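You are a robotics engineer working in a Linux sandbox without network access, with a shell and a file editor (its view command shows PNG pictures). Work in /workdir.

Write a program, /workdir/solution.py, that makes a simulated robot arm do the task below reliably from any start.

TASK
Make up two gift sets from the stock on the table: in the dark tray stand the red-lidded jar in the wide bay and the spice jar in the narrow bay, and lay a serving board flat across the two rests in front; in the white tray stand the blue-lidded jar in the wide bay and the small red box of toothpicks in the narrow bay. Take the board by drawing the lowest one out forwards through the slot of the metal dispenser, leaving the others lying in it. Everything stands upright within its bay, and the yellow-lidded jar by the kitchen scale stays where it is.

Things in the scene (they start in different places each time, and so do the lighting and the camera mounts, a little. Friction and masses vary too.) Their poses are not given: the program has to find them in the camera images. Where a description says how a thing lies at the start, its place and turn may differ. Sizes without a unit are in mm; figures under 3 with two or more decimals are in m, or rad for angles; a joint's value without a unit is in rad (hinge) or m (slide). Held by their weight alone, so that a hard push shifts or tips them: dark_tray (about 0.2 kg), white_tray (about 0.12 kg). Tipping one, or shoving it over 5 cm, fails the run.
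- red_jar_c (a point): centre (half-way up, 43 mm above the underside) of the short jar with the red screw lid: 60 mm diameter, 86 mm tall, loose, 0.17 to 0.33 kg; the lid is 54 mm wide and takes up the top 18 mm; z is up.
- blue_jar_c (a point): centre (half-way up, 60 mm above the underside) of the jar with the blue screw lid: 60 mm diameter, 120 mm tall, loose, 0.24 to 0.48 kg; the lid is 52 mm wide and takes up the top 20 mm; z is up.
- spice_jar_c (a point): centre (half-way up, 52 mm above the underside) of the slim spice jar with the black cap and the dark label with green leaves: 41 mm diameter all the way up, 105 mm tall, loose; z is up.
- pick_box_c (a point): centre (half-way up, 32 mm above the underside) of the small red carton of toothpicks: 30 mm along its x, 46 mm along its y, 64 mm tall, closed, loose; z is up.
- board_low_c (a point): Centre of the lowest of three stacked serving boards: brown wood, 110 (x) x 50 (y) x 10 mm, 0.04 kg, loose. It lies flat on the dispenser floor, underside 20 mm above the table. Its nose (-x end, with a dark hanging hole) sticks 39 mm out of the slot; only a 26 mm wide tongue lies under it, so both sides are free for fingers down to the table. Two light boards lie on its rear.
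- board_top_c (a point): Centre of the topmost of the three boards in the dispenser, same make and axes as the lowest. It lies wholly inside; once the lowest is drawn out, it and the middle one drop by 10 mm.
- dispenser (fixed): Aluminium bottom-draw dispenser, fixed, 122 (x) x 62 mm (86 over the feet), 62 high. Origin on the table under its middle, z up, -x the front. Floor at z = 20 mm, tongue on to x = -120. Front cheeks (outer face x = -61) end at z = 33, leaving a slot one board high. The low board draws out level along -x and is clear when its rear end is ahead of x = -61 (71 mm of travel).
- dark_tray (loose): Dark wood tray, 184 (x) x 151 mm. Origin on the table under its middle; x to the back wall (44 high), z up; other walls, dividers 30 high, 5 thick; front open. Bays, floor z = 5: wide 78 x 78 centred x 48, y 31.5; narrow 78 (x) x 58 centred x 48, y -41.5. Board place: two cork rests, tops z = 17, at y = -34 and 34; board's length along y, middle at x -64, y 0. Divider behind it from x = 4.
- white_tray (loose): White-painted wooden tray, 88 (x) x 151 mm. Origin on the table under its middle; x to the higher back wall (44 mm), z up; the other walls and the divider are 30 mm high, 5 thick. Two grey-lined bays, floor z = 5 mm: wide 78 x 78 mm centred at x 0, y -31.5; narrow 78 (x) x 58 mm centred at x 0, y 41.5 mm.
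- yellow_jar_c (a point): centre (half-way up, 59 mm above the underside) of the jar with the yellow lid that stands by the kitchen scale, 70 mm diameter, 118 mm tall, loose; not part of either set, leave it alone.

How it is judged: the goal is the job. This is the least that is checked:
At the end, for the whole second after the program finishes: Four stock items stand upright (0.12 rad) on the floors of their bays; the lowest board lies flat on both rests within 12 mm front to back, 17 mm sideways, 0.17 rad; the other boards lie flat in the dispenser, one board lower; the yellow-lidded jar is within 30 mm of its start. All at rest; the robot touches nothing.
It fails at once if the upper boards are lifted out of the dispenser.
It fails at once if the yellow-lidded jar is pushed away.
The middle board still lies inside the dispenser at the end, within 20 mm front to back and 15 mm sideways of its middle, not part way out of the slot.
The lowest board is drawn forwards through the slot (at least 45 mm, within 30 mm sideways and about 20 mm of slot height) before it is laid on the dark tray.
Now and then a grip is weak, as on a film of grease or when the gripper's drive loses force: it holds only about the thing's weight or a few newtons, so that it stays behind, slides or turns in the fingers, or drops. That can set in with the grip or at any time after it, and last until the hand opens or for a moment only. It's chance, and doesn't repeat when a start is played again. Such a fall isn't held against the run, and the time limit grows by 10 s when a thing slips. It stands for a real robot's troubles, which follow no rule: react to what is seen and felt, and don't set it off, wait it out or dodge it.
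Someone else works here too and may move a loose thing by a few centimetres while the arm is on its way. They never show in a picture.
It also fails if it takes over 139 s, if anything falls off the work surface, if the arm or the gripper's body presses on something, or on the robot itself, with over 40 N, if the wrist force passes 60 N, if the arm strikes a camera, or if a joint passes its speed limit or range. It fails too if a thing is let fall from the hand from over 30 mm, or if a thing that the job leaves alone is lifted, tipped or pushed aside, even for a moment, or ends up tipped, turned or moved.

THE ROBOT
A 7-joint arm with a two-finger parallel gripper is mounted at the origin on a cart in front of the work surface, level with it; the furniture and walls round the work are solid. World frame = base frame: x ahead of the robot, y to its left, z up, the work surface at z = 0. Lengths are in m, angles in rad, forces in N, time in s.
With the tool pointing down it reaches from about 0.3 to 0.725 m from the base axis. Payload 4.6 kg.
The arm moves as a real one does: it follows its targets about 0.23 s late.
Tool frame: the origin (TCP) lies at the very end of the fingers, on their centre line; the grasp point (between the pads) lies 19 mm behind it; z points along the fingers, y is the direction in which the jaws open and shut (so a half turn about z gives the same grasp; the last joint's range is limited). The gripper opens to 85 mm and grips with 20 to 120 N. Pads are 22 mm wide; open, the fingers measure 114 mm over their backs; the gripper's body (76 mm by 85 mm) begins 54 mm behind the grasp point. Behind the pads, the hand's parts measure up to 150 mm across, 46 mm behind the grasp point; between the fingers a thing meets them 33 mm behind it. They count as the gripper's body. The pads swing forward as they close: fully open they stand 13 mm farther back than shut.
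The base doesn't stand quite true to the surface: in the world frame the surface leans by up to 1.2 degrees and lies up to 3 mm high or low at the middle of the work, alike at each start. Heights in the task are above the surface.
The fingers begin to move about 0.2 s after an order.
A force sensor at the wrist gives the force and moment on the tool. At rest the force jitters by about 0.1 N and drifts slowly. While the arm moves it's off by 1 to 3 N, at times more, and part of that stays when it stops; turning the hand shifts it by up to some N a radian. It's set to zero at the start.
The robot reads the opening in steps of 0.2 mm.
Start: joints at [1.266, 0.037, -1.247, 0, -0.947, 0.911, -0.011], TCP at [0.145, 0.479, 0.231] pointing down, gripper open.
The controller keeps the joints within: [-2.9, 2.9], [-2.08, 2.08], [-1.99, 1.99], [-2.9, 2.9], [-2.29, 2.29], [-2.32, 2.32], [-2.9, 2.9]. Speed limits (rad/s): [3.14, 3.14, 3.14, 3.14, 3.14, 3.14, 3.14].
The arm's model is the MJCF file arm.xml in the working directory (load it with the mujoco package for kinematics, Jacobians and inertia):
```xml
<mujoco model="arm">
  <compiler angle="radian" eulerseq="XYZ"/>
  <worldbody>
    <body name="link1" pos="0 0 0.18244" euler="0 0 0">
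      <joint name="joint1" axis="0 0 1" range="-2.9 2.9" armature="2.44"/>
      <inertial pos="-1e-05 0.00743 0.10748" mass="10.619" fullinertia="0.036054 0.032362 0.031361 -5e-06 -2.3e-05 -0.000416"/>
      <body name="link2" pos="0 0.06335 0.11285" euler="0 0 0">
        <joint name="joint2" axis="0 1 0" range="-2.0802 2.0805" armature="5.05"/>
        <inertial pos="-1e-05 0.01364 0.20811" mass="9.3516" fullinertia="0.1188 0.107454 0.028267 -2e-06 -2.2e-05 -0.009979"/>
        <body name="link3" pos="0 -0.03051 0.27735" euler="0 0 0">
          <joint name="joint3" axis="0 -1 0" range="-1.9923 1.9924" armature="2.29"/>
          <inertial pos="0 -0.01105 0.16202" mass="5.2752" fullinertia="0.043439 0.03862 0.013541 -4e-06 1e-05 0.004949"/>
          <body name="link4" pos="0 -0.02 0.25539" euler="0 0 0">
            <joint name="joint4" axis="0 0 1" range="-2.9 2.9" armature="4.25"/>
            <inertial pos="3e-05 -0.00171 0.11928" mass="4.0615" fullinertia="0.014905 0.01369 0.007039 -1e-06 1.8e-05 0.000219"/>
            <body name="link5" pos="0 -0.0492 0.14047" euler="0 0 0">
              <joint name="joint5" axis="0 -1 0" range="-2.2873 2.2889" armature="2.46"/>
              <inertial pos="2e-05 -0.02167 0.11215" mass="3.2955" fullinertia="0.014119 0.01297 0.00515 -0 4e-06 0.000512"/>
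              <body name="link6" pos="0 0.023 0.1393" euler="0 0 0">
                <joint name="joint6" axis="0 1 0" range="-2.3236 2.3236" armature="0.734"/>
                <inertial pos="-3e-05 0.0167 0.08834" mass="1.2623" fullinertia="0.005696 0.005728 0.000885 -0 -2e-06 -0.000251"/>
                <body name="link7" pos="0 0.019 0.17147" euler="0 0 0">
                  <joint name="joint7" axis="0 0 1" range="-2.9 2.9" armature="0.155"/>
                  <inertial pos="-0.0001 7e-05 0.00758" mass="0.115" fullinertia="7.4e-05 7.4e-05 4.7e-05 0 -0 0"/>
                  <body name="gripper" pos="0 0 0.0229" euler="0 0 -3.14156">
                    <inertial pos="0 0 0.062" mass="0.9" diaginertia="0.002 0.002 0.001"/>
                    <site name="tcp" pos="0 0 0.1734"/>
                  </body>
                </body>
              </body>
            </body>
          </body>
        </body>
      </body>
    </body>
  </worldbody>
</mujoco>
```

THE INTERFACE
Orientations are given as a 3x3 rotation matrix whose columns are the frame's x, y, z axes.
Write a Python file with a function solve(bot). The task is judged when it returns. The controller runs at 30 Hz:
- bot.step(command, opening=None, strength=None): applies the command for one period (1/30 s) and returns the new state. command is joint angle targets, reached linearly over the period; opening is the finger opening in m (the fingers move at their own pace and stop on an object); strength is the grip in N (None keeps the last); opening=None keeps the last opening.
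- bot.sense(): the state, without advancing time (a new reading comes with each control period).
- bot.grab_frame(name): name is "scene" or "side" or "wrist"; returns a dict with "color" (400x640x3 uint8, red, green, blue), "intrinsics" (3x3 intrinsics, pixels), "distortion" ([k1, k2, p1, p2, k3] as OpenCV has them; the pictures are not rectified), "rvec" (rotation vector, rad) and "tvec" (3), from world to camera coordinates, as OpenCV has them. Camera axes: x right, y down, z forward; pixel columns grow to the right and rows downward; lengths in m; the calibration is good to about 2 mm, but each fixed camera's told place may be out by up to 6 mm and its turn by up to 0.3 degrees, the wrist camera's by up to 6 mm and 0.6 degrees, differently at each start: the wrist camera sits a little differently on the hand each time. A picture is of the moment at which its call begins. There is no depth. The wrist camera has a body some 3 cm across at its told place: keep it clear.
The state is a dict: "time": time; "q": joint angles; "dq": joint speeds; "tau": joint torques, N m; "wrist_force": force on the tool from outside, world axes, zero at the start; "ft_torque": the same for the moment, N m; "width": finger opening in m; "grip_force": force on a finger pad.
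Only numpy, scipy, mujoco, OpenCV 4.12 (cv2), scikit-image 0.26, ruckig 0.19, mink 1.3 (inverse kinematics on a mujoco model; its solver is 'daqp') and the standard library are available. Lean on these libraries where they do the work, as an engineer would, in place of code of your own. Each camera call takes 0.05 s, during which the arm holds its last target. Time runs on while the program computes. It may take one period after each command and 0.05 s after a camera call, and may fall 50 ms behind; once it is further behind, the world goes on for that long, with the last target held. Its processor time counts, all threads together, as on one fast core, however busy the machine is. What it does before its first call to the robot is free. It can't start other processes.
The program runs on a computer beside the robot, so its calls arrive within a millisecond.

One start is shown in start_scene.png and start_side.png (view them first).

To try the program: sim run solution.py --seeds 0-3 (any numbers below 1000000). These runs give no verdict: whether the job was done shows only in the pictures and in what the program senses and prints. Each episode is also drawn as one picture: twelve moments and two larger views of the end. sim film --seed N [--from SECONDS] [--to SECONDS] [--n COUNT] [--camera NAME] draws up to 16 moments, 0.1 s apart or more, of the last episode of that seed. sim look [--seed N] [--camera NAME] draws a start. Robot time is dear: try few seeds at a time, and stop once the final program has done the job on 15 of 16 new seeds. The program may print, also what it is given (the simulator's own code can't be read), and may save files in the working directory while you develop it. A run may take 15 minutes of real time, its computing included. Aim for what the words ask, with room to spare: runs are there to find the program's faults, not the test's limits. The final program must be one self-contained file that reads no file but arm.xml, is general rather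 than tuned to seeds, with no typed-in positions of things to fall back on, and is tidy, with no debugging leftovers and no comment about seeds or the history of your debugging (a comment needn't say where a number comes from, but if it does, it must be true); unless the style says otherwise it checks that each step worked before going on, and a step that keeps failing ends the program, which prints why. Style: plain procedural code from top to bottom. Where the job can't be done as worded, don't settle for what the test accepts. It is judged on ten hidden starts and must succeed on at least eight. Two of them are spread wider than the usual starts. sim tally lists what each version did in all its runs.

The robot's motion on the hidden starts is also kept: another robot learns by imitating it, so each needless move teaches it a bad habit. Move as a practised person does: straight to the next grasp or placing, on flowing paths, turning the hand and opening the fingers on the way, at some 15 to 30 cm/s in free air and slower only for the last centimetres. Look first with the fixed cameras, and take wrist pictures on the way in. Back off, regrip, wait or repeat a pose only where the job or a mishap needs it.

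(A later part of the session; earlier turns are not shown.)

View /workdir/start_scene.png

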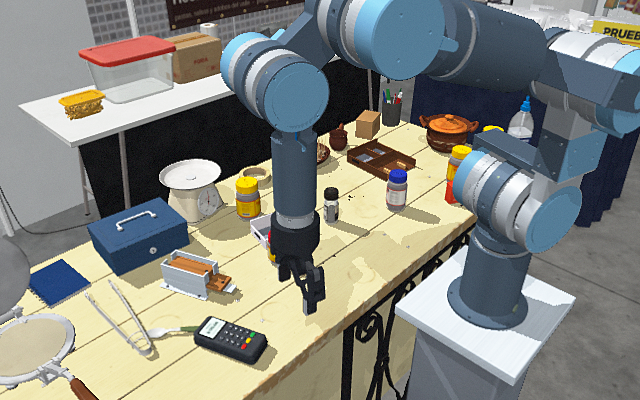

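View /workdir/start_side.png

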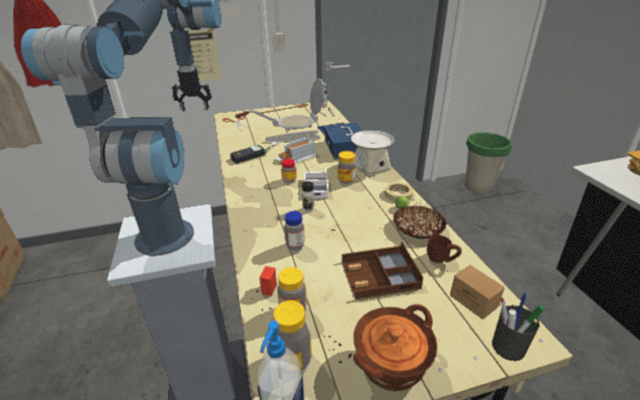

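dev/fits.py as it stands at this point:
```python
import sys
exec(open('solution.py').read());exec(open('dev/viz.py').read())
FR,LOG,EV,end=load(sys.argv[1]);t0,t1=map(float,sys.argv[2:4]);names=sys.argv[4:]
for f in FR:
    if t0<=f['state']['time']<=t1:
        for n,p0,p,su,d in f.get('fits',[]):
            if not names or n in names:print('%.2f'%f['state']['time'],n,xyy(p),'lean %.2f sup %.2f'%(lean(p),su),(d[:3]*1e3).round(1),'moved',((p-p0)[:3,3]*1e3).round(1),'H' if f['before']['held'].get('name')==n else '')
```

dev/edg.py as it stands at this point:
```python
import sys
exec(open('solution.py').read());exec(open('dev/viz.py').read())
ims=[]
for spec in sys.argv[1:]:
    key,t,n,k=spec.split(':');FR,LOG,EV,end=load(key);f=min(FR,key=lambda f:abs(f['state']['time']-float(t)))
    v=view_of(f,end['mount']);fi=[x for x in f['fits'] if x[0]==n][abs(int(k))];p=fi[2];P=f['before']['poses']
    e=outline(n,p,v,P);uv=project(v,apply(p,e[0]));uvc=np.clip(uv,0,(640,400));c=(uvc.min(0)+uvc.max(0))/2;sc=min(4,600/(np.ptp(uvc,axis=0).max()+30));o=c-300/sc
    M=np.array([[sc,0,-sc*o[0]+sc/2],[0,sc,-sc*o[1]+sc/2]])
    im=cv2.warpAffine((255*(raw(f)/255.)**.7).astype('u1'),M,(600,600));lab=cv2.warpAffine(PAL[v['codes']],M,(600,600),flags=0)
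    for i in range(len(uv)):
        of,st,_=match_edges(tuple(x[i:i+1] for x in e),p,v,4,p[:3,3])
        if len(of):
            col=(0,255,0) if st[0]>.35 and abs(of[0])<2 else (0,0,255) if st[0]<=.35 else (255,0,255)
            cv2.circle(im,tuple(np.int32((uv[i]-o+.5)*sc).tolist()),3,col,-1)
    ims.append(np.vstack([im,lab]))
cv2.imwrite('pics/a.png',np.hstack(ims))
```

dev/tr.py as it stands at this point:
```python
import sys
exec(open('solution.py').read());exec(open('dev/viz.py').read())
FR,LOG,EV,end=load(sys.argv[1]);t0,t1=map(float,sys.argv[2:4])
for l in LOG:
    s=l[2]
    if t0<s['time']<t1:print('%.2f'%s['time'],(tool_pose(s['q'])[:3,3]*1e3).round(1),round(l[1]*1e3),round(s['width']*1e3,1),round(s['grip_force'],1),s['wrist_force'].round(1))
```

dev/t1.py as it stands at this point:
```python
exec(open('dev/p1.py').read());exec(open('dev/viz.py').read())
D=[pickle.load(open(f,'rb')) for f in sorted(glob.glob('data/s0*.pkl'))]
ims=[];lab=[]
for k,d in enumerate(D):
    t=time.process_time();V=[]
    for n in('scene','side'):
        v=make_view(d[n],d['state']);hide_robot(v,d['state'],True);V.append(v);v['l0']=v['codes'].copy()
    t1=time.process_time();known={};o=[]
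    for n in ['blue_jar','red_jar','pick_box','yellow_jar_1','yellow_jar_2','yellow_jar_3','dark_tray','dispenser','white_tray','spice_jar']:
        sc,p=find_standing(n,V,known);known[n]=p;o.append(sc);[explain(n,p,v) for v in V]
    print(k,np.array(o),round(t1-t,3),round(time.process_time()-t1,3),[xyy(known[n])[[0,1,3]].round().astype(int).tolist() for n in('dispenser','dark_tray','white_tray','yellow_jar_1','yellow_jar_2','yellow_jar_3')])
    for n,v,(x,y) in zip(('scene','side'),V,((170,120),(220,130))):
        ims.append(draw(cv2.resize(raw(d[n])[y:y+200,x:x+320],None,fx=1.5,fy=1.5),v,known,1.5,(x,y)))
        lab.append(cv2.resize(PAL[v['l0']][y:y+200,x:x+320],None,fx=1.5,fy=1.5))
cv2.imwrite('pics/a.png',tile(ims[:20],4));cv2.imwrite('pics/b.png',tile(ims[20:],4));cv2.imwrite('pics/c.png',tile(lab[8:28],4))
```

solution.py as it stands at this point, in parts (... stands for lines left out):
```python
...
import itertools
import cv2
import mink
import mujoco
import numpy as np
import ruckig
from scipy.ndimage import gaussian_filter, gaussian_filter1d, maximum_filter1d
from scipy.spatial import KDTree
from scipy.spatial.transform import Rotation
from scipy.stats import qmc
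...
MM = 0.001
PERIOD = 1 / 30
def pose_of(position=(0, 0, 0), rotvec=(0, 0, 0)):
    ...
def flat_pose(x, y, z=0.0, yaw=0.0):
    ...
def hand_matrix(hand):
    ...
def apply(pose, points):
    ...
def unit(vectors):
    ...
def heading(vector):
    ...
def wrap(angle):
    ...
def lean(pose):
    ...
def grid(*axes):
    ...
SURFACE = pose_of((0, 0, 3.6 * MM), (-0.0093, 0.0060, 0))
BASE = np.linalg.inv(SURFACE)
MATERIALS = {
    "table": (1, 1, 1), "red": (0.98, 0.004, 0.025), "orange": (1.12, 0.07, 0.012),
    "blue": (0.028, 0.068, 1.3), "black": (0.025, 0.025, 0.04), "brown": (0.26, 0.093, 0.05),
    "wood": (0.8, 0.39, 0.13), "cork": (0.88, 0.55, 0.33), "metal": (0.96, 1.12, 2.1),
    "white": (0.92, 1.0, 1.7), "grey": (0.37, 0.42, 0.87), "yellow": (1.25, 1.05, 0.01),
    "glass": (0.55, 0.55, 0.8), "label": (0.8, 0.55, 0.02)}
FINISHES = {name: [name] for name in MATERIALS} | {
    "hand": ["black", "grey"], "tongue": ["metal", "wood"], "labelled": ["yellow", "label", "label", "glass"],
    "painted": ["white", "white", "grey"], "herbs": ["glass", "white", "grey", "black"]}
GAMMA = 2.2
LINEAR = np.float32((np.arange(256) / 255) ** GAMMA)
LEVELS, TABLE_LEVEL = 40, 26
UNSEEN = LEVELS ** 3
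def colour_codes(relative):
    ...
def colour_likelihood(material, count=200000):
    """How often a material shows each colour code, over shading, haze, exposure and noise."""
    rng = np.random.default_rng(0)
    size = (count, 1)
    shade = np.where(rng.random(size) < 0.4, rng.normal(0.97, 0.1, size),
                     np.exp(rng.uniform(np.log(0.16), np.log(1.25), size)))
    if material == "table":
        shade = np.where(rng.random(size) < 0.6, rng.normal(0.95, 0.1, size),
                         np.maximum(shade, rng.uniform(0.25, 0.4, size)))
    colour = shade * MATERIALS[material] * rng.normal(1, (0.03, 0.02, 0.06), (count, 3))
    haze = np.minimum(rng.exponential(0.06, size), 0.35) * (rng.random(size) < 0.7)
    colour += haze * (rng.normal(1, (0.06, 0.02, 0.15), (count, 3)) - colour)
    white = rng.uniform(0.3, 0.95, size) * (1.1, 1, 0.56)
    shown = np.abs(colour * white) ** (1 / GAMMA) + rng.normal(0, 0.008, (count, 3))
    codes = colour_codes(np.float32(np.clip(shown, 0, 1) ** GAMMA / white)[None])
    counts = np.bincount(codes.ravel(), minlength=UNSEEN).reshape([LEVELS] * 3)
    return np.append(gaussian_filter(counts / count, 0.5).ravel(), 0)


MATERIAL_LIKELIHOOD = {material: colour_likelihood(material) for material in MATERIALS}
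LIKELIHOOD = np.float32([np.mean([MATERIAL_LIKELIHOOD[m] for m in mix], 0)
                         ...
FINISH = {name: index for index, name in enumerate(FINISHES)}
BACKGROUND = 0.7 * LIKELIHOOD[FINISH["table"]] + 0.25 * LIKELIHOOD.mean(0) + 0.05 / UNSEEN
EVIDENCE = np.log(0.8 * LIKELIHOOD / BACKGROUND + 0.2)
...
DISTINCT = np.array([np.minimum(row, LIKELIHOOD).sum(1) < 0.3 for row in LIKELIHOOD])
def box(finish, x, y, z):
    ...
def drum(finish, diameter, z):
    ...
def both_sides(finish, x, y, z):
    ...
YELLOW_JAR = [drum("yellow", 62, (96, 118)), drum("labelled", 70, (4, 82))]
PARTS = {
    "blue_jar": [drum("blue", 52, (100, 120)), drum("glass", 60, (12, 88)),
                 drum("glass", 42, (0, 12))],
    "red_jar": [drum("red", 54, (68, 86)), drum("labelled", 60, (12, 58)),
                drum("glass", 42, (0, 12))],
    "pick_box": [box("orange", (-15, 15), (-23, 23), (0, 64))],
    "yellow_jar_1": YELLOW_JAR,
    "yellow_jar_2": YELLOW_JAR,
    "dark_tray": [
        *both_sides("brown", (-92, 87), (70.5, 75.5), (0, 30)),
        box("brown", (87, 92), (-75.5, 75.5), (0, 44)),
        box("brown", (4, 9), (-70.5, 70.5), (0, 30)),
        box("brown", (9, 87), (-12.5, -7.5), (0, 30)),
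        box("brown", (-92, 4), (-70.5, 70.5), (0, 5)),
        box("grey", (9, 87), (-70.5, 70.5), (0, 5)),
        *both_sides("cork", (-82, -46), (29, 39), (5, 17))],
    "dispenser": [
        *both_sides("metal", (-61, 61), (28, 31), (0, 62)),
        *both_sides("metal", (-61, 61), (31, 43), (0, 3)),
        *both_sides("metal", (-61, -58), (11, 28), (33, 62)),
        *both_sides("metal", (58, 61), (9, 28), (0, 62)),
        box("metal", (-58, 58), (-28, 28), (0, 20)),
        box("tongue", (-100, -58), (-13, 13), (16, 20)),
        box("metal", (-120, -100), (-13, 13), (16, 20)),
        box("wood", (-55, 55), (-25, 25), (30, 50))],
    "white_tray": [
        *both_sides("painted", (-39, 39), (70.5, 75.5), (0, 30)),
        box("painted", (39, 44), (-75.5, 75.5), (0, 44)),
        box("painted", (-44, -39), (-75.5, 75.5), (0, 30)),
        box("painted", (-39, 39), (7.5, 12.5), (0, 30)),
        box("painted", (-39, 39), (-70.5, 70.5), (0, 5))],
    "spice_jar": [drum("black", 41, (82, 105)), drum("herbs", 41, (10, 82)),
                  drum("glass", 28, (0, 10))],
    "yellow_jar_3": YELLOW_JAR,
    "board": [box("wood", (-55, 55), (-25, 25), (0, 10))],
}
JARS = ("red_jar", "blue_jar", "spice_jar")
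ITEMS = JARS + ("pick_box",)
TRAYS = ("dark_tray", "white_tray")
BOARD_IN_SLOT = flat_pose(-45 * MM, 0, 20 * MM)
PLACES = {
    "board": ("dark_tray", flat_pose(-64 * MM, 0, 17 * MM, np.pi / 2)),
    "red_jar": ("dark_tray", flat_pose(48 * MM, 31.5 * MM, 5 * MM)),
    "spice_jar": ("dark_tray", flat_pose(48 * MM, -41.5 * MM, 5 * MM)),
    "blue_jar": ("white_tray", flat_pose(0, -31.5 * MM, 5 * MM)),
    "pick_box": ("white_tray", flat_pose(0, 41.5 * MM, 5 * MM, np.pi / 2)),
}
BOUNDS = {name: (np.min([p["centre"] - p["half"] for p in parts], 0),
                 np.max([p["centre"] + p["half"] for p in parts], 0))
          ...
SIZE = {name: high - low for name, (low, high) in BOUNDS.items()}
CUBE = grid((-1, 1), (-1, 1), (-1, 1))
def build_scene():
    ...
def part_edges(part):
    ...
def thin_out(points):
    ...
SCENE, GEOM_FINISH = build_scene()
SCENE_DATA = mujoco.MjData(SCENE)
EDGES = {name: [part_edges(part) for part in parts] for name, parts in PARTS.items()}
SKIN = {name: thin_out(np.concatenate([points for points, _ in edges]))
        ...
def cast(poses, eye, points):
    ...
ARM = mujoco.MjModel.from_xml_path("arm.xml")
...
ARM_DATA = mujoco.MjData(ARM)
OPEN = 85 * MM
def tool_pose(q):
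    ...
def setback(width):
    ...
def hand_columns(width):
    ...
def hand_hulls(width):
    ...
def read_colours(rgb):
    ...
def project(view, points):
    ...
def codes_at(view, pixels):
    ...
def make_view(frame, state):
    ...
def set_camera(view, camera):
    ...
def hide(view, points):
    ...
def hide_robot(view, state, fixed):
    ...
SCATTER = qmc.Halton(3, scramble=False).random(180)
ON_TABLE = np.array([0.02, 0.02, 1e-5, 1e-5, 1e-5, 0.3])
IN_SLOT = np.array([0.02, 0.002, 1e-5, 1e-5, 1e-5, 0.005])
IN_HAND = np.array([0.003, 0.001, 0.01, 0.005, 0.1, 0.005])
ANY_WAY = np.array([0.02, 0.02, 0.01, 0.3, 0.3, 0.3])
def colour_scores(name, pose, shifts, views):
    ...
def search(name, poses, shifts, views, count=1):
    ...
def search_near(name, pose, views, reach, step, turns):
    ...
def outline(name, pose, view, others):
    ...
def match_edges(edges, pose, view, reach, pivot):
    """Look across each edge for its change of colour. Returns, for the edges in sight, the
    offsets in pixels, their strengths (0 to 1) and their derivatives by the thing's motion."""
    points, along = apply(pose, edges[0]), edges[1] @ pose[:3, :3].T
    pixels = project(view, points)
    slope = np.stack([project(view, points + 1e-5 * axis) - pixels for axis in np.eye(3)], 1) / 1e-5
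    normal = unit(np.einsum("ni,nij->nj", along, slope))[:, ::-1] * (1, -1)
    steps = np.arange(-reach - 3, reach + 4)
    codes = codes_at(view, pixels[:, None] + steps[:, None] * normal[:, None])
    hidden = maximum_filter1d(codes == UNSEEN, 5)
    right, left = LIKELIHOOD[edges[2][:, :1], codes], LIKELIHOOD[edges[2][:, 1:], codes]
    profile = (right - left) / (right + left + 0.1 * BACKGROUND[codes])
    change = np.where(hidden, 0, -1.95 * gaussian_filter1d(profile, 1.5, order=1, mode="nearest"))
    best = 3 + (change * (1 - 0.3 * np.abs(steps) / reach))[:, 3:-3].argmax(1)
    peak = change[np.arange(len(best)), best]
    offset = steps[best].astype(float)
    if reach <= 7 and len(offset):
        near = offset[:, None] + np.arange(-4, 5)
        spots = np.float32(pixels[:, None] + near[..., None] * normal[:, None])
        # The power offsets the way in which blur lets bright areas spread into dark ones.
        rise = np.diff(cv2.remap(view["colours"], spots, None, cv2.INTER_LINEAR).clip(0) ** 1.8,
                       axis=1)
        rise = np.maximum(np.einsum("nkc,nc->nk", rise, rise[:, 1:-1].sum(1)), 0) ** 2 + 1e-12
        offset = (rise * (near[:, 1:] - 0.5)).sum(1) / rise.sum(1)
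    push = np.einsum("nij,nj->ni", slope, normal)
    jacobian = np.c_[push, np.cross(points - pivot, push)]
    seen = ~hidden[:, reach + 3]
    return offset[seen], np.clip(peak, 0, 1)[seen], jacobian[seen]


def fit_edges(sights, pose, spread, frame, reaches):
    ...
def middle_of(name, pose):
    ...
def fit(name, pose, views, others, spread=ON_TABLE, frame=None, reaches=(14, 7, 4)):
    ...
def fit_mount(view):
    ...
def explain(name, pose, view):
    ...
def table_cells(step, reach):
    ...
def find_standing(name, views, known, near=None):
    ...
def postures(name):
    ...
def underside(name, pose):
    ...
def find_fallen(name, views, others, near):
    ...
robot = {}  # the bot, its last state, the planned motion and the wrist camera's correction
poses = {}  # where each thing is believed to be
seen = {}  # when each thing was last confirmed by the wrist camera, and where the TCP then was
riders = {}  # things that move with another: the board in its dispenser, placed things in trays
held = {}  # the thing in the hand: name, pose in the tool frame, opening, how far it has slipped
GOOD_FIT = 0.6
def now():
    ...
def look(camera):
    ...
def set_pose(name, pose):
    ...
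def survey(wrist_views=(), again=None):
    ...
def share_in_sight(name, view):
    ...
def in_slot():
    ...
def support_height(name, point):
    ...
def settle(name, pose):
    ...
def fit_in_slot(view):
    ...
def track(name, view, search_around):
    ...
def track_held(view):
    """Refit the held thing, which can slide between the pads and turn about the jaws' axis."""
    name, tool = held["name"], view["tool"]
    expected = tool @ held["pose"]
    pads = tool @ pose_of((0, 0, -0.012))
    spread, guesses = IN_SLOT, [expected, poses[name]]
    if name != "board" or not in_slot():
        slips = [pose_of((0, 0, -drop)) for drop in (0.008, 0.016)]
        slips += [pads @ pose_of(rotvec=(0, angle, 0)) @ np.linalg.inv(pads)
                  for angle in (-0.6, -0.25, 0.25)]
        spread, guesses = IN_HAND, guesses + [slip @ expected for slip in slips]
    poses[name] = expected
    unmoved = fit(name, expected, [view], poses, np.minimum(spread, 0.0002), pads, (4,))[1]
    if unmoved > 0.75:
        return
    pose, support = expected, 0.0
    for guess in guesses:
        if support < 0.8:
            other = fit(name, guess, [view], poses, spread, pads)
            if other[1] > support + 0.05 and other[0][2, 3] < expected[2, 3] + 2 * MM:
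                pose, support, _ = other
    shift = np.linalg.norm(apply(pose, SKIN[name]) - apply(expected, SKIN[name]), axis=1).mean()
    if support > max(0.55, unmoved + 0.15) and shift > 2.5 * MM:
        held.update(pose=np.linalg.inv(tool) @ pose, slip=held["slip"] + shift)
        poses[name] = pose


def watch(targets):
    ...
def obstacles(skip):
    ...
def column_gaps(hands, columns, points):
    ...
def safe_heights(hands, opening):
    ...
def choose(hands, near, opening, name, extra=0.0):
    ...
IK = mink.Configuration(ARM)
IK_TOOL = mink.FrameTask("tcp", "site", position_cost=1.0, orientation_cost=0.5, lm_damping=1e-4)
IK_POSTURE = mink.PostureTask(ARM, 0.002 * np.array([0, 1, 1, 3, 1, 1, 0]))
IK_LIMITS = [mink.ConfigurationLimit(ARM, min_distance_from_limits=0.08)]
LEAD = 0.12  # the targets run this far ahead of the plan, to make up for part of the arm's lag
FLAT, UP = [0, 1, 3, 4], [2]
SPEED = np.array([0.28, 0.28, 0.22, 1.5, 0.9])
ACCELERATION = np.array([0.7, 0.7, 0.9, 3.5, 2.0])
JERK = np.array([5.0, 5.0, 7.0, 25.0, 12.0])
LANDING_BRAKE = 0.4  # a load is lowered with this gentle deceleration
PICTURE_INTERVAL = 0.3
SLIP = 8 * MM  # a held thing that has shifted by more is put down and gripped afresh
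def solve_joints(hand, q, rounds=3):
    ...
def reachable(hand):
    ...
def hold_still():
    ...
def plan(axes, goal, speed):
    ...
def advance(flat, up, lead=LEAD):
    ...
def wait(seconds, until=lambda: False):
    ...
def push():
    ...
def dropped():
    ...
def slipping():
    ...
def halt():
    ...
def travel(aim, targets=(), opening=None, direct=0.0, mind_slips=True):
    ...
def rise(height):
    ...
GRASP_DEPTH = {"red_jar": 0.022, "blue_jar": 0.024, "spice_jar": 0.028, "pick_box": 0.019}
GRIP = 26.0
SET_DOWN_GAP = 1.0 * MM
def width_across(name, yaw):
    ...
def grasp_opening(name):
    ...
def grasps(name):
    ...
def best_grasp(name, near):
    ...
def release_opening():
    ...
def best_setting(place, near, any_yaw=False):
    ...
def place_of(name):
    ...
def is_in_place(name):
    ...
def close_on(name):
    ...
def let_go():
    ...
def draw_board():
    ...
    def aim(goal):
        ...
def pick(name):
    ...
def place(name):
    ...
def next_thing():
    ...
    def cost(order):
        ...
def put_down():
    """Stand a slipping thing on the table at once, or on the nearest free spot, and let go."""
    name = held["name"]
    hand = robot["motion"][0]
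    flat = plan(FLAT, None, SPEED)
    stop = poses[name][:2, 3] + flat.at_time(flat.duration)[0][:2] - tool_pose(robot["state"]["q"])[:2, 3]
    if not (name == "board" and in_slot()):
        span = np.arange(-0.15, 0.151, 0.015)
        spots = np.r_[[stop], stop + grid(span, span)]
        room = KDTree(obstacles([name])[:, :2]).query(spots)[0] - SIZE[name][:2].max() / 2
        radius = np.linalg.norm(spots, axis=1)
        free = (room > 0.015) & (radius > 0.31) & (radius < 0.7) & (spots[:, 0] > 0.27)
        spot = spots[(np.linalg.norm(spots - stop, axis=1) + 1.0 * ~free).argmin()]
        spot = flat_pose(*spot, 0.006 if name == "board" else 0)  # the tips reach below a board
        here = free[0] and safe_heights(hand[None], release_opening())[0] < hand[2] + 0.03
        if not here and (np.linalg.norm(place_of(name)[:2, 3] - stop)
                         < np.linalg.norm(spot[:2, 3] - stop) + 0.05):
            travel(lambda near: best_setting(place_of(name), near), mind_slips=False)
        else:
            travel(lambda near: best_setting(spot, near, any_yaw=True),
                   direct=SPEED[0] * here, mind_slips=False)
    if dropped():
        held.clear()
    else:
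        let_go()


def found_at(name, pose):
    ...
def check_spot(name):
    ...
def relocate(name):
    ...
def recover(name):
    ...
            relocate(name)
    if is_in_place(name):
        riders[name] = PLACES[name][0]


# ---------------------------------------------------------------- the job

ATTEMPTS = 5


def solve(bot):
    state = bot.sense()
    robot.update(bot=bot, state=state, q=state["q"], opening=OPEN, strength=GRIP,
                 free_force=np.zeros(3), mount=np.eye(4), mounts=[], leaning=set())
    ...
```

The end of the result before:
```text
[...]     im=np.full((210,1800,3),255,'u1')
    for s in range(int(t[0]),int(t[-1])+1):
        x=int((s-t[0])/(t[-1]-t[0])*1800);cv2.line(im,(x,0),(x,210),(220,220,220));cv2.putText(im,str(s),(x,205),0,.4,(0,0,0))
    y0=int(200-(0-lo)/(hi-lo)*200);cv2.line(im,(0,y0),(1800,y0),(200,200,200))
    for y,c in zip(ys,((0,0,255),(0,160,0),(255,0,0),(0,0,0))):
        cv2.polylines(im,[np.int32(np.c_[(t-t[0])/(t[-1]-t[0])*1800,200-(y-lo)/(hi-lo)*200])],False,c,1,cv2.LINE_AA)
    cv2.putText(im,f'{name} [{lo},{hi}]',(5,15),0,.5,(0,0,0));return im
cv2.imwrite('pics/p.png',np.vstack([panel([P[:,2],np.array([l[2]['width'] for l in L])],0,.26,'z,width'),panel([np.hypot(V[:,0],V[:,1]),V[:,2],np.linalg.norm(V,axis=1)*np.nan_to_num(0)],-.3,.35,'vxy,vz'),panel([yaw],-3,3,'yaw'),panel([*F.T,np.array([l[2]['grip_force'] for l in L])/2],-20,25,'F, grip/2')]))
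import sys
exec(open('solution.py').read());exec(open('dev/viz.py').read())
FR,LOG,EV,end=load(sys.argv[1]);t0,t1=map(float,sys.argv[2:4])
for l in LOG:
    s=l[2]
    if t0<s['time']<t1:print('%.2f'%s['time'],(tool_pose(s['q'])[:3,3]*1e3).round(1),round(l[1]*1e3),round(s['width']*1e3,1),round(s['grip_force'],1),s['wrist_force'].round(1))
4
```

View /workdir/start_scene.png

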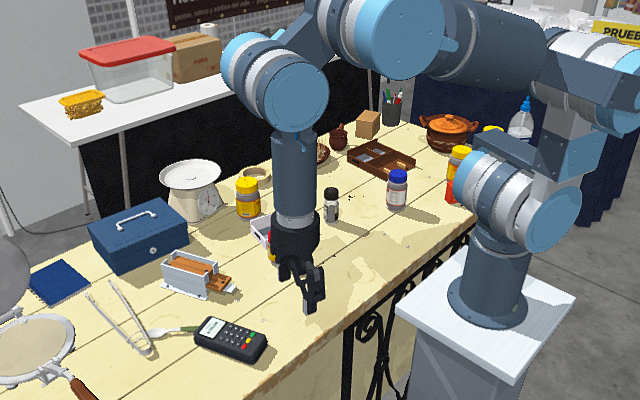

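```bash
cd /workdir && python dev/fits.py 2804 0 60 spice_jar | head -70
```

```text
8.75 spice_jar [ 364.2 -217.8    0.    11.5] lean 0.00 sup 0.83 [0.3 0.3 0. ] moved [-3.8  2.2  0. ] 
9.10 spice_jar [ 363.7 -219.2    0.    11.5] lean 0.00 sup 0.90 [0.3 0.3 0. ] moved [-0.5 -1.4  0. ] 
20.32 spice_jar [ 361.4 -218.     0.    14.3] lean 0.00 sup 0.88 [0.4 0.3 0. ] moved [-2.4  1.2  0. ] 
22.62 spice_jar [ 362.8 -217.4    0.    17.5] lean 0.00 sup 0.81 [0.4 0.3 0. ] moved [1.4 0.6 0. ] 
22.97 spice_jar [ 364.9 -218.     0.    15. ] lean 0.00 sup 0.86 [0.4 0.3 0. ] moved [ 2.1 -0.6  0. ] 
23.32 spice_jar [ 366.1 -218.6    0.    12.1] lean 0.00 sup 0.51 [0.4 0.5 0. ] moved [ 1.2 -0.6  0. ] 
23.32 spice_jar [ 366.1 -218.6    0.    12.1] lean 0.00 sup 0.51 [0.4 0.5 0. ] moved [ 1.2 -0.6  0. ] 
24.37 spice_jar [ 364.8 -218.1    9.4   15. ] lean 0.00 sup 0.39 [0.2 0.2 0.2] moved [-0.  -0.1  0. ] H
24.37 spice_jar [ 365.  -218.5   12.6   15. ] lean 0.00 sup 0.66 [1.7 0.4 4.4] moved [ 0.2 -0.5  3.2] H
24.37 spice_jar [ 364.  -221.     3.4   15. ] lean 0.04 sup 0.49 [1.8 0.5 4.7] moved [-0.9 -3.   3.4] H
24.37 spice_jar [ 364.9 -218.6   11.5   15. ] lean 0.00 sup 0.66 [1.7 0.4 4.3] moved [ 0.1 -0.6 10. ] H
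24.37 spice_jar [ 363.3 -224.7   -8.7   14.9] lean 0.09 sup 0.57 [1.7 0.5 4.8] moved [-1.5 -6.8 -2.1] H
24.37 spice_jar [ 351.9 -265.4   25.7   10.5] lean 0.60 sup 0.08 [2.4 0.9 7.2] moved [-0.1  0.2  1.1] H
24.37 spice_jar [ 365.  -219.8   12.8   15. ] lean 0.02 sup 0.61 [1.7 0.4 4.5] moved [ 5.8 19.1  0.7] H
24.37 spice_jar [ 365.9 -214.4    7.9   14.9] lean 0.07 sup 0.59 [1.7 0.4 4.5] moved [ -4.5 -17.3  -4.2] H
24.65 spice_jar [ 372.3 -231.4   43.7   14.8] lean 0.08 sup 0.49 [0.2 0.2 0.2] moved [ 0. -0.  0.] H
24.65 spice_jar [ 372.3 -231.8   45.5   14.8] lean 0.09 sup 0.51 [1.9 0.5 5.2] moved [ 0.  -0.5  1.8] H
24.65 spice_jar [ 362.1 -229.5   -8.2   14.8] lean 0.12 sup 0.03 [2.9 0.9 9.8] moved [-1.2 -4.7  0.5] H
24.65 spice_jar [ 372.2 -232.5   42.2   14.8] lean 0.09 sup 0.58 [1.9 0.5 5.1] moved [-0.1 -1.2  6.5] H
24.65 spice_jar [ 372.  -233.1   38.9   14.8] lean 0.08 sup 0.56 [2.  0.5 5.1] moved [-0.3 -1.7 11.2] H
24.65 spice_jar [ 354.7 -293.5   79.5    7.8] lean 0.74 sup 0.09 [2.9 0.9 7.9] moved [-2.3 -5.6 14.2] H
24.65 spice_jar [ 367.8 -247.9   40.3   14. ] lean 0.26 sup 0.21 [2.4 0.9 7.2] moved [ 2.3  8.5 -8.1] H
24.65 spice_jar [ 375.3 -220.    43.4   14.8] lean 0.06 sup 0.24 [1.8 0.5 4.8] moved [ -3.8 -14.   -2.2] H
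25.00 spice_jar [ 373.9 -231.7   50.7   14.9] lean 0.01 sup 0.58 [0.2 0.2 0.2] moved [ 0. -0.  0.] H
25.00 spice_jar [ 374.1 -231.9   52.6   14.9] lean 0.01 sup 0.60 [1.9 0.5 5.2] moved [ 0.2 -0.3  1.8] H
25.00 spice_jar [ 373.7 -230.5   61.1   14.8] lean 0.03 sup 0.52 [2.  0.5 5.5] moved [ 1.4  0.8 17.4] H
25.00 spice_jar [ 373.8 -232.8   48.5   14.9] lean 0.01 sup 0.59 [1.9 0.5 5.1] moved [-0.1 -1.1  5.8] H
25.00 spice_jar [ 373.7 -233.5   43.2   14.9] lean 0.00 sup 0.54 [2.  0.5 5.1] moved [-0.2 -1.8  8.5] H
25.00 spice_jar [ 358.1 -290.8   69.4   10.2] lean 0.61 sup 0.02 [2.4 1.  9.3] moved [-0.2 -1.1  1.5] H
25.00 spice_jar [ 370.2 -246.    46.6   14.6] lean 0.16 sup 0.22 [2.3 0.9 7. ] moved [ 3.1 10.9 -6.8] H
25.00 spice_jar [ 377.2 -219.7   51.2   14.7] lean 0.14 sup 0.32 [2.1 0.6 5.2] moved [ -3.5 -13.2  -3.4] H
25.35 spice_jar [ 373.2 -232.3    6.1   15. ] lean 0.00 sup 0.51 [0.2 0.2 0.2] moved [ 0. -0.  0.] H
25.35 spice_jar [ 373.3 -232.8    8.    15. ] lean 0.01 sup 0.48 [2.  0.5 5.3] moved [ 0.1 -0.5  1.9] H
25.35 spice_jar [ 375.2 -227.8   40.6   14.9] lean 0.05 sup 0.64 [1.5 0.5 4.7] moved [  1.4   3.9 -10.1] H
25.35 spice_jar [ 373.3 -232.7    3.6   15. ] lean 0.00 sup 0.52 [2.  0.5 5.2] moved [ 0.1 -0.5  5.5] H
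25.35 spice_jar [ 373.  -233.9   -0.7   15. ] lean 0.00 sup 0.47 [2.1 0.5 5.2] moved [-0.2 -1.7  9.2] H
25.35 spice_jar [ 357.5 -291.4   24.4   10.4] lean 0.60 sup 0.02 [2.4 1.  9.3] moved [-0.2 -1.1  1.4] H
25.35 spice_jar [ 368.5 -249.8    1.3   14.5] lean 0.19 sup 0.22 [2.3 0.8 7.1] moved [ 2.1  7.8 -7.4] H
25.35 spice_jar [ 376.4 -221.6    6.2   14.8] lean 0.13 sup 0.35 [1.9 0.5 4.9] moved [ -3.6 -14.5  -3.9] H
25.80 spice_jar [ 376.2 -229.     4.4   12.1] lean 0.08 sup 0.42 [0.7 1.  7. ] moved [3.1 3.2 1.8] 
26.75 spice_jar [ 375.6 -227.     0.4   14.4] lean 0.03 sup 0.54 [0.6 1.1 7. ] moved [ 2.4  5.2 -2.1] 
26.90 spice_jar [ 379.1 -220.2    0.7    6. ] lean 0.07 sup 0.52 [0.4 0.6 0.9] moved [7.1 4.8 0.7] 
26.90 spice_jar [ 383.7 -216.1    0.5    8.9] lean 0.13 sup 0.49 [0.7 0.9 1.1] moved [ 4.6  4.1 -0.2] 
26.90 spice_jar [ 356.1 -239.4    5.5   61.6] lean 0.38 sup 0.31 [0.6 0.7 1.1] moved [ 3.9  5.  -0.6] 
26.90 spice_jar [ 357.2 -237.4    1.2   67.5] lean 0.27 sup 0.32 [1.1 1.4 1.3] moved [ 1.1  2.  -4.3] 
26.90 spice_jar [ 378.  -253.3    5.    83.8] lean 0.32 sup 0.37 [0.6 0.9 1. ] moved [-2.  10.5 -1.1] 
26.90 spice_jar [ 391.1 -200.3    3.4   85.7] lean 0.31 sup 0.48 [1.4 2.5 1.2] moved [13.1 53.  -1.6] 
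26.90 spice_jar [ 359.1 -233.8    1.8   -3.7] lean 0.24 sup 0.35 [0.7 0.7 1.1] moved [10.  -0.8 -4.3] 
26.90 spice_jar [ 356.8 -236.2    1.3   -1.4] lean 0.27 sup 0.39 [0.8 1.1 1.2] moved [-2.3 -2.4 -0.5] 
26.90 spice_jar [ 405.9 -249.2   -8.7  117.3] lean 0.86 sup 0.11 [1.  1.  1.6] moved [ 50.1 -11.8 -14.8] 
26.90 spice_jar [ 428.9 -252.7  -10.2  112.1] lean 0.95 sup 0.32 [1.4 2.1 1.9] moved [23.1 -3.5 -1.5] 
26.90 spice_jar [ 315.8 -159.4   28.4  -28.7] lean 1.07 sup 0.12 [1.1 1.6 1.3] moved [-8.3 63.3 22.3] 
26.90 spice_jar [ 303.9 -165.2   37.1  -19.8] lean 1.12 sup 0.27 [1.3 2.4 1.6] moved [-11.9  -5.8   8.7] 
26.90 spice_jar [ 391.8 -247.9   10.4   88.5] lean 0.52 sup 0.10 [1.  1.  1.8] moved [36.3 -2.1  4.4] 
26.90 spice_jar [ 394.1 -237.5    0.7   96.1] lean 0.17 sup 0.40 [1.3 1.4 1.2] moved [ 2.3 10.3 -9.8] 
26.90 spice_jar [ 299.3 -165.1  -30.8 -127. ] lean 0.36 sup 0.21 [0.9 1.1 1.3] moved [-24.   17.  -36.9] 
26.90 spice_jar [ 296.7 -168.   -29.9 -127. ] lean 0.34 sup 0.22 [1.1 1.5 1.5] moved [-2.7 -2.9  0.8] 
27.18 spice_jar [ 380.3 -219.1   -6.8   20.6] lean 0.10 sup 0.50 [0.9 1.4 7.8] moved [-3.4 -3.  -7.3] 
27.33 spice_jar [ 380.3 -218.     1.1    2.7] lean 0.10 sup 0.51 [0.4 0.5 0.9] moved [8.3 7.  1.1] 
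27.33 spice_jar [ 384.9 -215.4    0.7    4.2] lean 0.14 sup 0.52 [0.7 0.8 1.1] moved [ 4.6  2.6 -0.3] 
27.33 spice_jar [ 357.  -237.6    4.9   59.7] lean 0.36 sup 0.30 [0.6 0.8 1.1] moved [ 4.8  6.8 -1.2] 
27.33 spice_jar [ 360.1 -235.5    0.6   65.8] lean 0.23 sup 0.33 [1.1 1.1 1.3] moved [ 3.1  2.1 -4.3] 
27.33 spice_jar [ 378.3 -251.4    4.5   96.7] lean 0.30 sup 0.36 [0.6 1.1 1. ] moved [-1.8 12.5 -1.6] 
27.33 spice_jar [ 389.9 -197.6    4.    99.8] lean 0.33 sup 0.55 [1.  2.1 1.2] moved [11.6 53.8 -0.5] 
27.33 spice_jar [ 387.9 -242.9    3.9  144.4] lean 0.20 sup 0.40 [0.7 0.9 1. ] moved [ -3.6   9.9 -17.2] 
27.33 spice_jar [ 378.2 -228.7   -0.8  142.9] lean 0.02 sup 0.47 [0.9 1.3 1. ] moved [-9.7 14.2 -4.7] 
27.33 spice_jar [ 379.9 -254.9    6.1  136.3] lean 0.32 sup 0.39 [0.7 1.  1. ] moved [ 5.9 14.   0. ] 
27.33 spice_jar [ 389.2 -199.3    3.3  136.3] lean 0.31 sup 0.49 [1.2 2.3 1.2] moved [ 9.3 55.5 -2.8] 
27.33 spice_jar [ 362.1 -231.7    4.     3.2] lean 0.22 sup 0.35 [0.7 0.8 1.1] moved [ 7.9 25.7 -2.1] 
27.33 spice_jar [ 356.8 -236.9    1.4    3.8] lean 0.28 sup 0.40 [0.8 1.  1.1] moved [-5.3 -5.3 -2.5] 
Traceback (most recent call last):
  File "/workdir/dev/fits.py", line 7, in <module>
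    if not names or n in names:print('%.2f'%f['state']['time'],n,xyy(p),'lean %.2f sup %.2f'%(lean(p),su),(d[:3]*1e3).round(1),'moved',((p-p0)[:3,3]*1e3).round(1),'H' if f['before']['held'].get('name')==n else '')
                               ~~~~~^^^^^^^^^^^^^^^^^^^^^^^^^^^^^^^^^^^^^^^^^^^^^^^^^^^^^^^^^^^^^^^^^^^^^^^^^^^^^^^^^^^^^^^^^^^^^^^^^^^^^^^^^^^^^^^^^^^^^^^^^^^^^^^^^^^^^^^^^^^^^^^^^^^^^^^^^^^^^^^^^^^^^^^^^^^^^^^^^
BrokenPipeError: [Errno 32] Broken pipe
```

```bash
cd /workdir && python dev/edg.py 2804:23.32:spice_jar:0 2804:24.37:spice_jar:0 2804:25.8:spice_jar:0
```

View /workdir/pics/a.png

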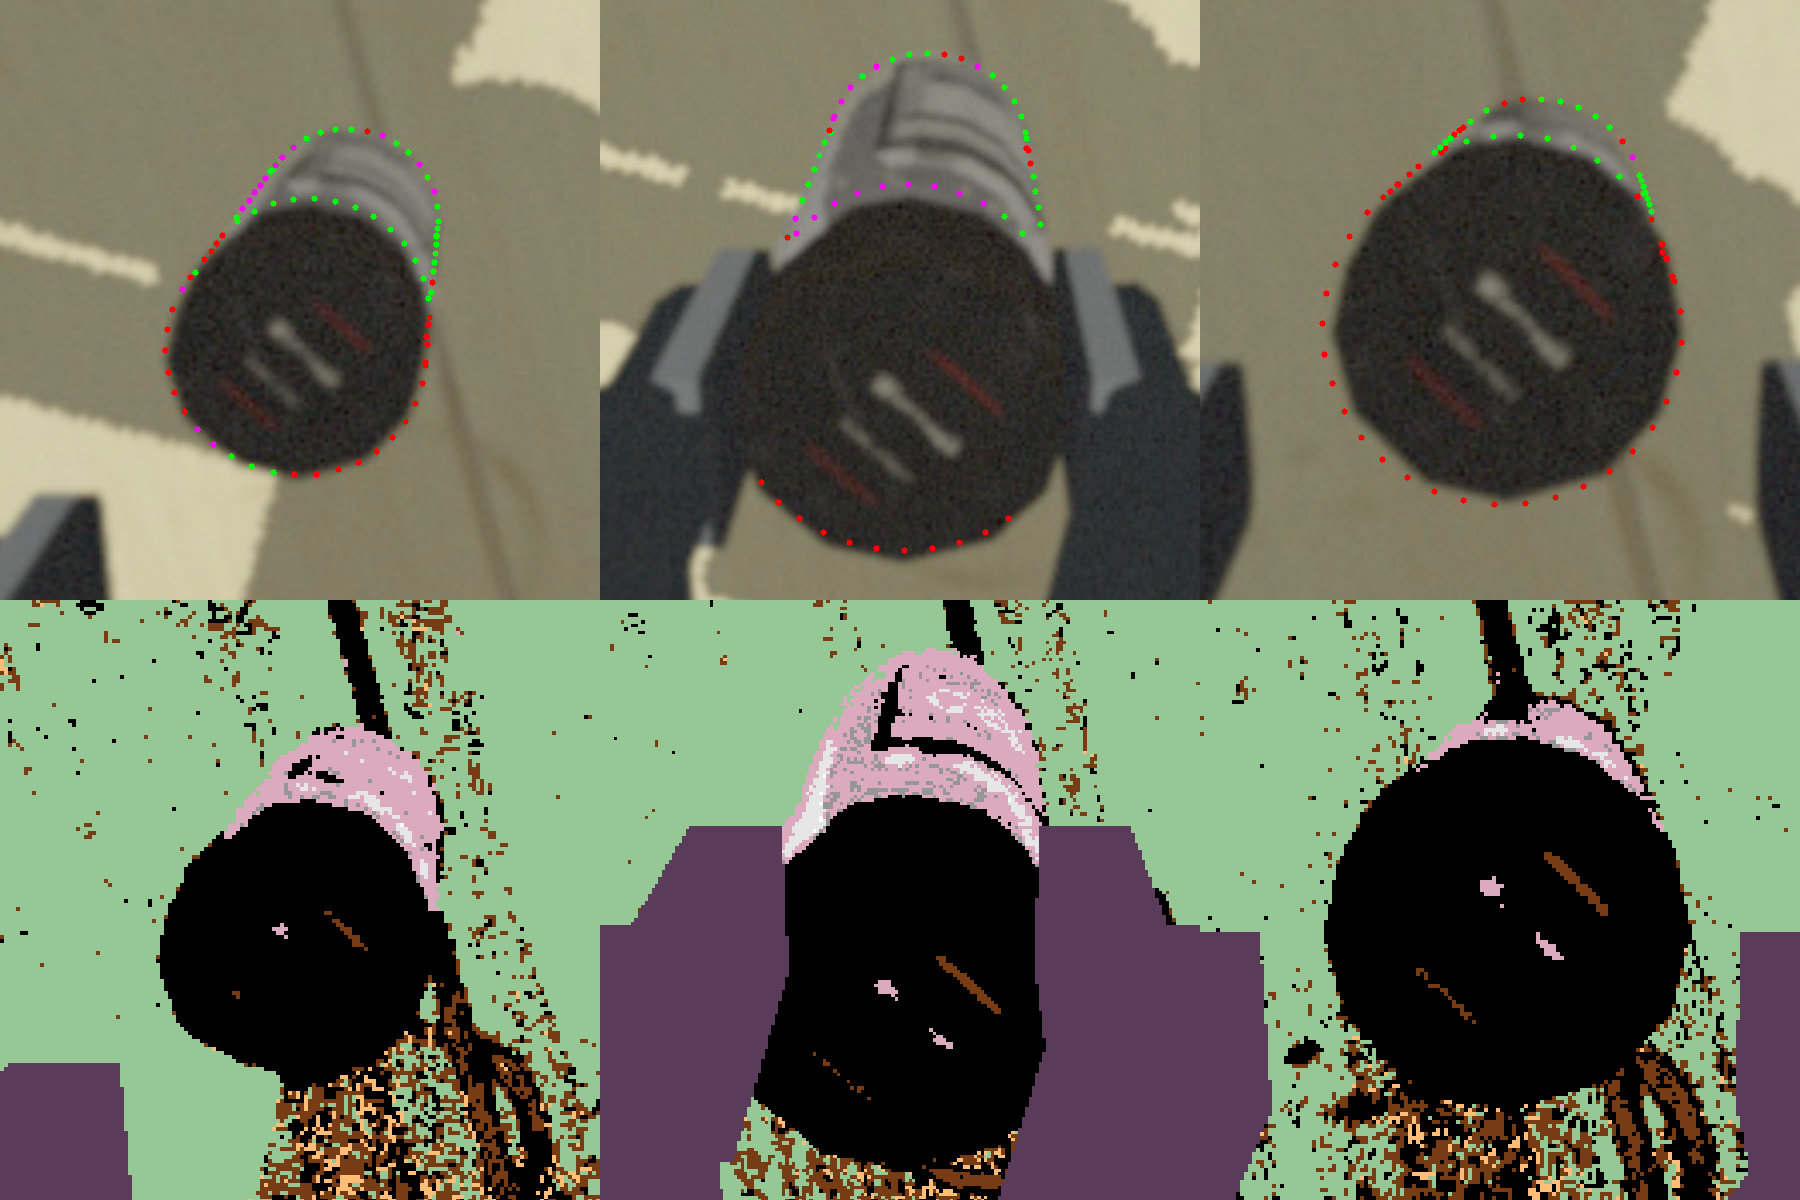

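```bash
cd /workdir && cat > dev/bench.py <<'E'
import sys
src=open('solution.py').read()
V={'base':[],
'floor':[('rng.uniform(0.25, 0.4, size)','rng.uniform(0.17, 0.35, size)')],
'log':[('profile = (right - left) / (right + left + 0.1 * BACKGROUND[codes])','floor=0.02*BACKGROUND[codes];profile=np.clip(np.log((right+floor)/(left+floor))/3,-1.5,1.5)')],
'floorlog':[('rng.uniform(0.25, 0.4, size)','rng.uniform(0.17, 0.35, size)'),('profile = (right - left) / (right + left + 0.1 * BACKGROUND[codes])','floor=0.02*BACKGROUND[codes];profile=np.clip(np.log((right+floor)/(left+floor))/3,-1.5,1.5)')],
'floorlog4':[('rng.uniform(0.25, 0.4, size)','rng.uniform(0.17, 0.35, size)'),('profile = (right - left) / (right + left + 0.1 * BACKGROUND[codes])','floor=0.03*BACKGROUND[codes];profile=np.clip(np.log((right+floor)/(left+floor))/3.5,-1.2,1.2)')],
}
for a,b in V[sys.argv[1]]:
    assert a in src;src=src.replace(a,b)
exec(src.replace('(82, 105)','(84, 105)').replace('(10, 82)','(10, 84)'));exec(open('dev/viz.py').read())
R={};rng=np.random.default_rng(0)
for key in sys.argv[2:]:
    FR,LOG,EV,end=load(key)
    for f in FR:
        if f['name']!='wrist' or f['state']['time']>24 and key=='2804':continue
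        P=f.get('after',f['before'])['poses'];h=f['before']['held'].get('name');v=view_of(f,end['mount'])
        for n in set(x[0] for x in f.get('fits',[])):
            if n==h or n.startswith('yel') or n=='board':continue
            p,s,_=fit(n,P[n],[v],P);a=rng.uniform(0,7);d=rng.uniform(.02,.06)
            p2,s2,_=fit(n,pose_of((d*np.cos(a),d*np.sin(a),0))@P[n],[v],P)
            R.setdefault(n,[]).append((s,s2 if np.linalg.norm(p2[:3,3]-p[:3,3])>.005 else np.nan))
print(sys.argv[1])
for n,r in sorted(R.items()):
    r=np.array(r);print('  %-11s'%n,len(r),'true',np.percentile(r[:,0],[2,10,25,50]).round(2),'false',np.nanpercentile(r[:,1],[50,90,97,100]).round(2))
E
for v in base floor log floorlog floorlog4; do OMP_NUM_THREADS=1 python dev/bench.py $v 4706 5603 1308 2804 > /tmp/b_$v & done; wait; cat /tmp/b_*
```

```text
base
  blue_jar    42 true [0.5  0.68 0.75 0.83] false [0.09 0.27 0.38 0.48]
  dark_tray   82 true [0.7  0.76 0.86 0.9 ] false [0.17 0.34 0.42 0.59]
  dispenser   24 true [0.57 0.67 0.71 0.75] false [0.1  0.28 0.37 0.4 ]
  pick_box    58 true [0.   0.15 0.61 0.93] false [0.11 0.47 0.56 0.57]
  red_jar     45 true [0.   0.61 0.75 0.84] false [0.07 0.19 0.43 0.5 ]
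  spice_jar   18 true [0.18 0.66 0.76 0.8 ] false [0.07 0.16 0.31 0.47]
  white_tray  62 true [0.8  0.84 0.89 0.94] false [0.24 0.39 0.49 0.6 ]
floor
  blue_jar    42 true [0.53 0.7  0.78 0.85] false [0.07 0.22 0.38 0.59]
  dark_tray   82 true [0.7  0.77 0.87 0.9 ] false [0.15 0.32 0.38 0.54]
  dispenser   24 true [0.57 0.67 0.71 0.75] false [0.1  0.27 0.31 0.37]
  pick_box    58 true [0.   0.15 0.69 0.94] false [0.11 0.36 0.54 0.63]
  red_jar     45 true [0.   0.69 0.82 0.86] false [0.08 0.2  0.3  0.58]
  spice_jar   18 true [0.24 0.71 0.79 0.83] false [0.11 0.22 0.35 0.4 ]
  white_tray  62 true [0.79 0.85 0.89 0.94] false [0.19 0.37 0.4  0.55]
floorlog
  blue_jar    42 true [0.52 0.68 0.78 0.85] false [0.07 0.21 0.36 0.43]
  dark_tray   82 true [0.71 0.78 0.87 0.91] false [0.19 0.35 0.43 0.56]
  dispenser   24 true [0.57 0.68 0.71 0.75] false [0.1  0.27 0.31 0.36]
  pick_box    58 true [0.   0.14 0.69 0.93] false [0.13 0.38 0.59 0.69]
  red_jar     45 true [0.07 0.69 0.82 0.85] false [0.09 0.16 0.34 0.38]
  spice_jar   18 true [0.23 0.71 0.77 0.81] false [0.12 0.21 0.26 0.3 ]
  white_tray  62 true [0.76 0.85 0.9  0.94] false [0.22 0.4  0.51 0.61]
floorlog4
  blue_jar    42 true [0.49 0.68 0.78 0.85] false [0.08 0.21 0.37 0.48]
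  dark_tray   82 true [0.7  0.77 0.87 0.91] false [0.17 0.36 0.43 0.6 ]
  dispenser   24 true [0.56 0.67 0.71 0.75] false [0.1  0.28 0.3  0.34]
  pick_box    58 true [0.   0.15 0.67 0.94] false [0.15 0.42 0.5  0.67]
  red_jar     45 true [0.   0.66 0.82 0.85] false [0.06 0.26 0.38 0.5 ]
  spice_jar   18 true [0.22 0.68 0.76 0.8 ] false [0.15 0.28 0.37 0.42]
  white_tray  62 true [0.8  0.85 0.9  0.93] false [0.17 0.39 0.46 0.6 ]
log
  blue_jar    42 true [0.49 0.68 0.77 0.82] false [0.1  0.22 0.42 0.52]
  dark_tray   82 true [0.71 0.78 0.87 0.91] false [0.18 0.34 0.39 0.47]
  dispenser   24 true [0.56 0.68 0.71 0.75] false [0.1  0.28 0.37 0.4 ]
  pick_box    58 true [0.   0.14 0.62 0.93] false [0.12 0.36 0.55 0.64]
  red_jar     45 true [0.07 0.63 0.76 0.84] false [0.07 0.19 0.29 0.36]
  spice_jar   18 true [0.23 0.69 0.76 0.8 ] false [0.17 0.25 0.4  0.51]
  white_tray  62 true [0.76 0.84 0.89 0.94] false [0.26 0.41 0.52 0.73]
```

```bash
cd /workdir && cat > /tmp/e.py <<'E'
exec(open('/workdir/dev/ed.py').read())
rep('rng.uniform(0.25, 0.4, size)','rng.uniform(0.17, 0.35, size)')
rep('''    profile = (right - left) / (right + left + 0.1 * BACKGROUND[codes])
''','''    floor = 0.02 * BACKGROUND[codes]
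    profile = np.clip(np.log((right + floor) / (left + floor)) / 3, -1.5, 1.5)
''')
rep('(82, 105)','(84, 105)');rep('(10, 82)','(10, 84)')
rep('''            if other[1] > support + 0.05 and other[0][2, 3] < expected[2, 3] + 2 * MM:
''','''            if other[1] > support + 0.05:
''')
rep('''    if support > max(0.55, unmoved + 0.15) and shift > 2.5 * MM:
''','''    risen = pose[2, 3] > expected[2, 3] + 2 * MM and lean(pose) < lean(expected) + 0.1
    if support > max(GOOD_FIT, unmoved + 0.15) and shift > 2.5 * MM and not risen:
''')
rep('''    name = held["name"]
    hand = robot["motion"][0]
    flat = plan(FLAT, None, SPEED)
''','''    name = held["name"]
    hand = robot["motion"][0]
    climb = robot["motion"][1, 2]
    if climb > 0:
        robot["motion"][:, 2] = tool_pose(robot["state"]["q"])[2, 3] + 0.1 * climb, 0, 0
    flat = plan(FLAT, None, SPEED)
''')
rep('ATTEMPTS = 5','ATTEMPTS = 8')
rep('''ITEMS = JARS + ("pick_box",)
''','')
save()
E
cp solution.py dev/old.py; python /tmp/e.py
cat > dev/surv.py <<'E'
import sys
exec(open(sys.argv[1]).read());exec(open('dev/viz.py').read())
out={}
for p in sorted(glob.glob('data/s0*.pkl')):
    d=pickle.load(open(p,'rb'))
    if not out: print(type(d), d.keys() if isinstance(d,dict) else len(d))
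    break
E
python dev/surv.py solution.py; cat dev/cap.py; sim run dev/rec.py --seeds 3-6
```

```text
<class 'dict'> dict_keys(['scene', 'side', 'wrist', 'state'])
import numpy as np, pickle, os, time
def solve(bot):
    s=bot.sense()
    d={n:bot.grab_frame(n) for n in ("scene","side","wrist")}
    d['state']=s
    k=len([f for f in os.listdir('/workdir/data') if f.startswith('s')])
    pickle.dump(d,open('/workdir/data/s%03d.pkl'%k,'wb'))
    np.set_printoptions(precision=4,suppress=True)
    print(k,s)
    for n in ("scene","side","wrist"):
        print(n,{a:b for a,b in d[n].items() if a!='color'})
seed 3: ran (71.59 s, 5.71 s of it while the program computed)
  peaks (forces smoothed over 0.04 s; joint_speed as a share of its limit): {'wrist_N': 21.95, 'joint_speed': 0.92}; upsets: ['red_jar was moved 25 mm at 1.8 s']
  printed:
    12.0 s, blue_jar: the grip is failing
    33.7 s, blue_jar: the wrist camera does not find the blue_jar
    39.9 s, blue_jar: the wrist camera does not find the blue_jar
    46.1 s, blue_jar: the wrist camera does not find the blue_jar
    51.8 s, blue_jar: the wrist camera does not find the blue_jar
    57.7 s, blue_jar: the wrist camera does not find the blue_jar
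    63.8 s, blue_jar: the wrist camera does not find the blue_jar
    69.4 s, blue_jar: the wrist camera does not find the blue_jar
    Stopping: 8 attempts at the blue_jar have failed.
    key 2804
seed 4: stopped at 9.71 s: the force at the wrist passed 60 N (9.71 s, 0.57 s of it while the program computed)
  peaks (forces smoothed over 0.04 s; joint_speed as a share of its limit): {'wrist_N': 61.72, 'joint_speed': 0.49}
  printed:
    9.1 s, spice_jar: the grip is failing
    key 5414
seed 5: stopped at 12.33 s: the force at the wrist passed 60 N (12.33 s, 0.64 s of it while the program computed)
  peaks (forces smoothed over 0.04 s; joint_speed as a share of its limit): {'wrist_N': 60.4, 'joint_speed': 0.32}
  printed:
    3.2 s, board: the grip is failing
    11.9 s, blue_jar: the grip is failing
    key 8520
seed 6: ran (26.79 s, 0.68 s of it while the program computed)
  peaks (forces smoothed over 0.04 s; joint_speed as a share of its limit): {'wrist_N': 20.36, 'joint_speed': 0.6}
  printed:
    Both gift sets are made up after 25.4 s.
    key 2271
seed 3 drawn, picture: /workdir/pics/film_38_3.png
seed 4 drawn, picture: /workdir/pics/film_38_4.png
seed 5 drawn, picture: /workdir/pics/film_38_5.png
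seed 6 drawn, picture: /workdir/pics/film_38_6.png
4 run
```

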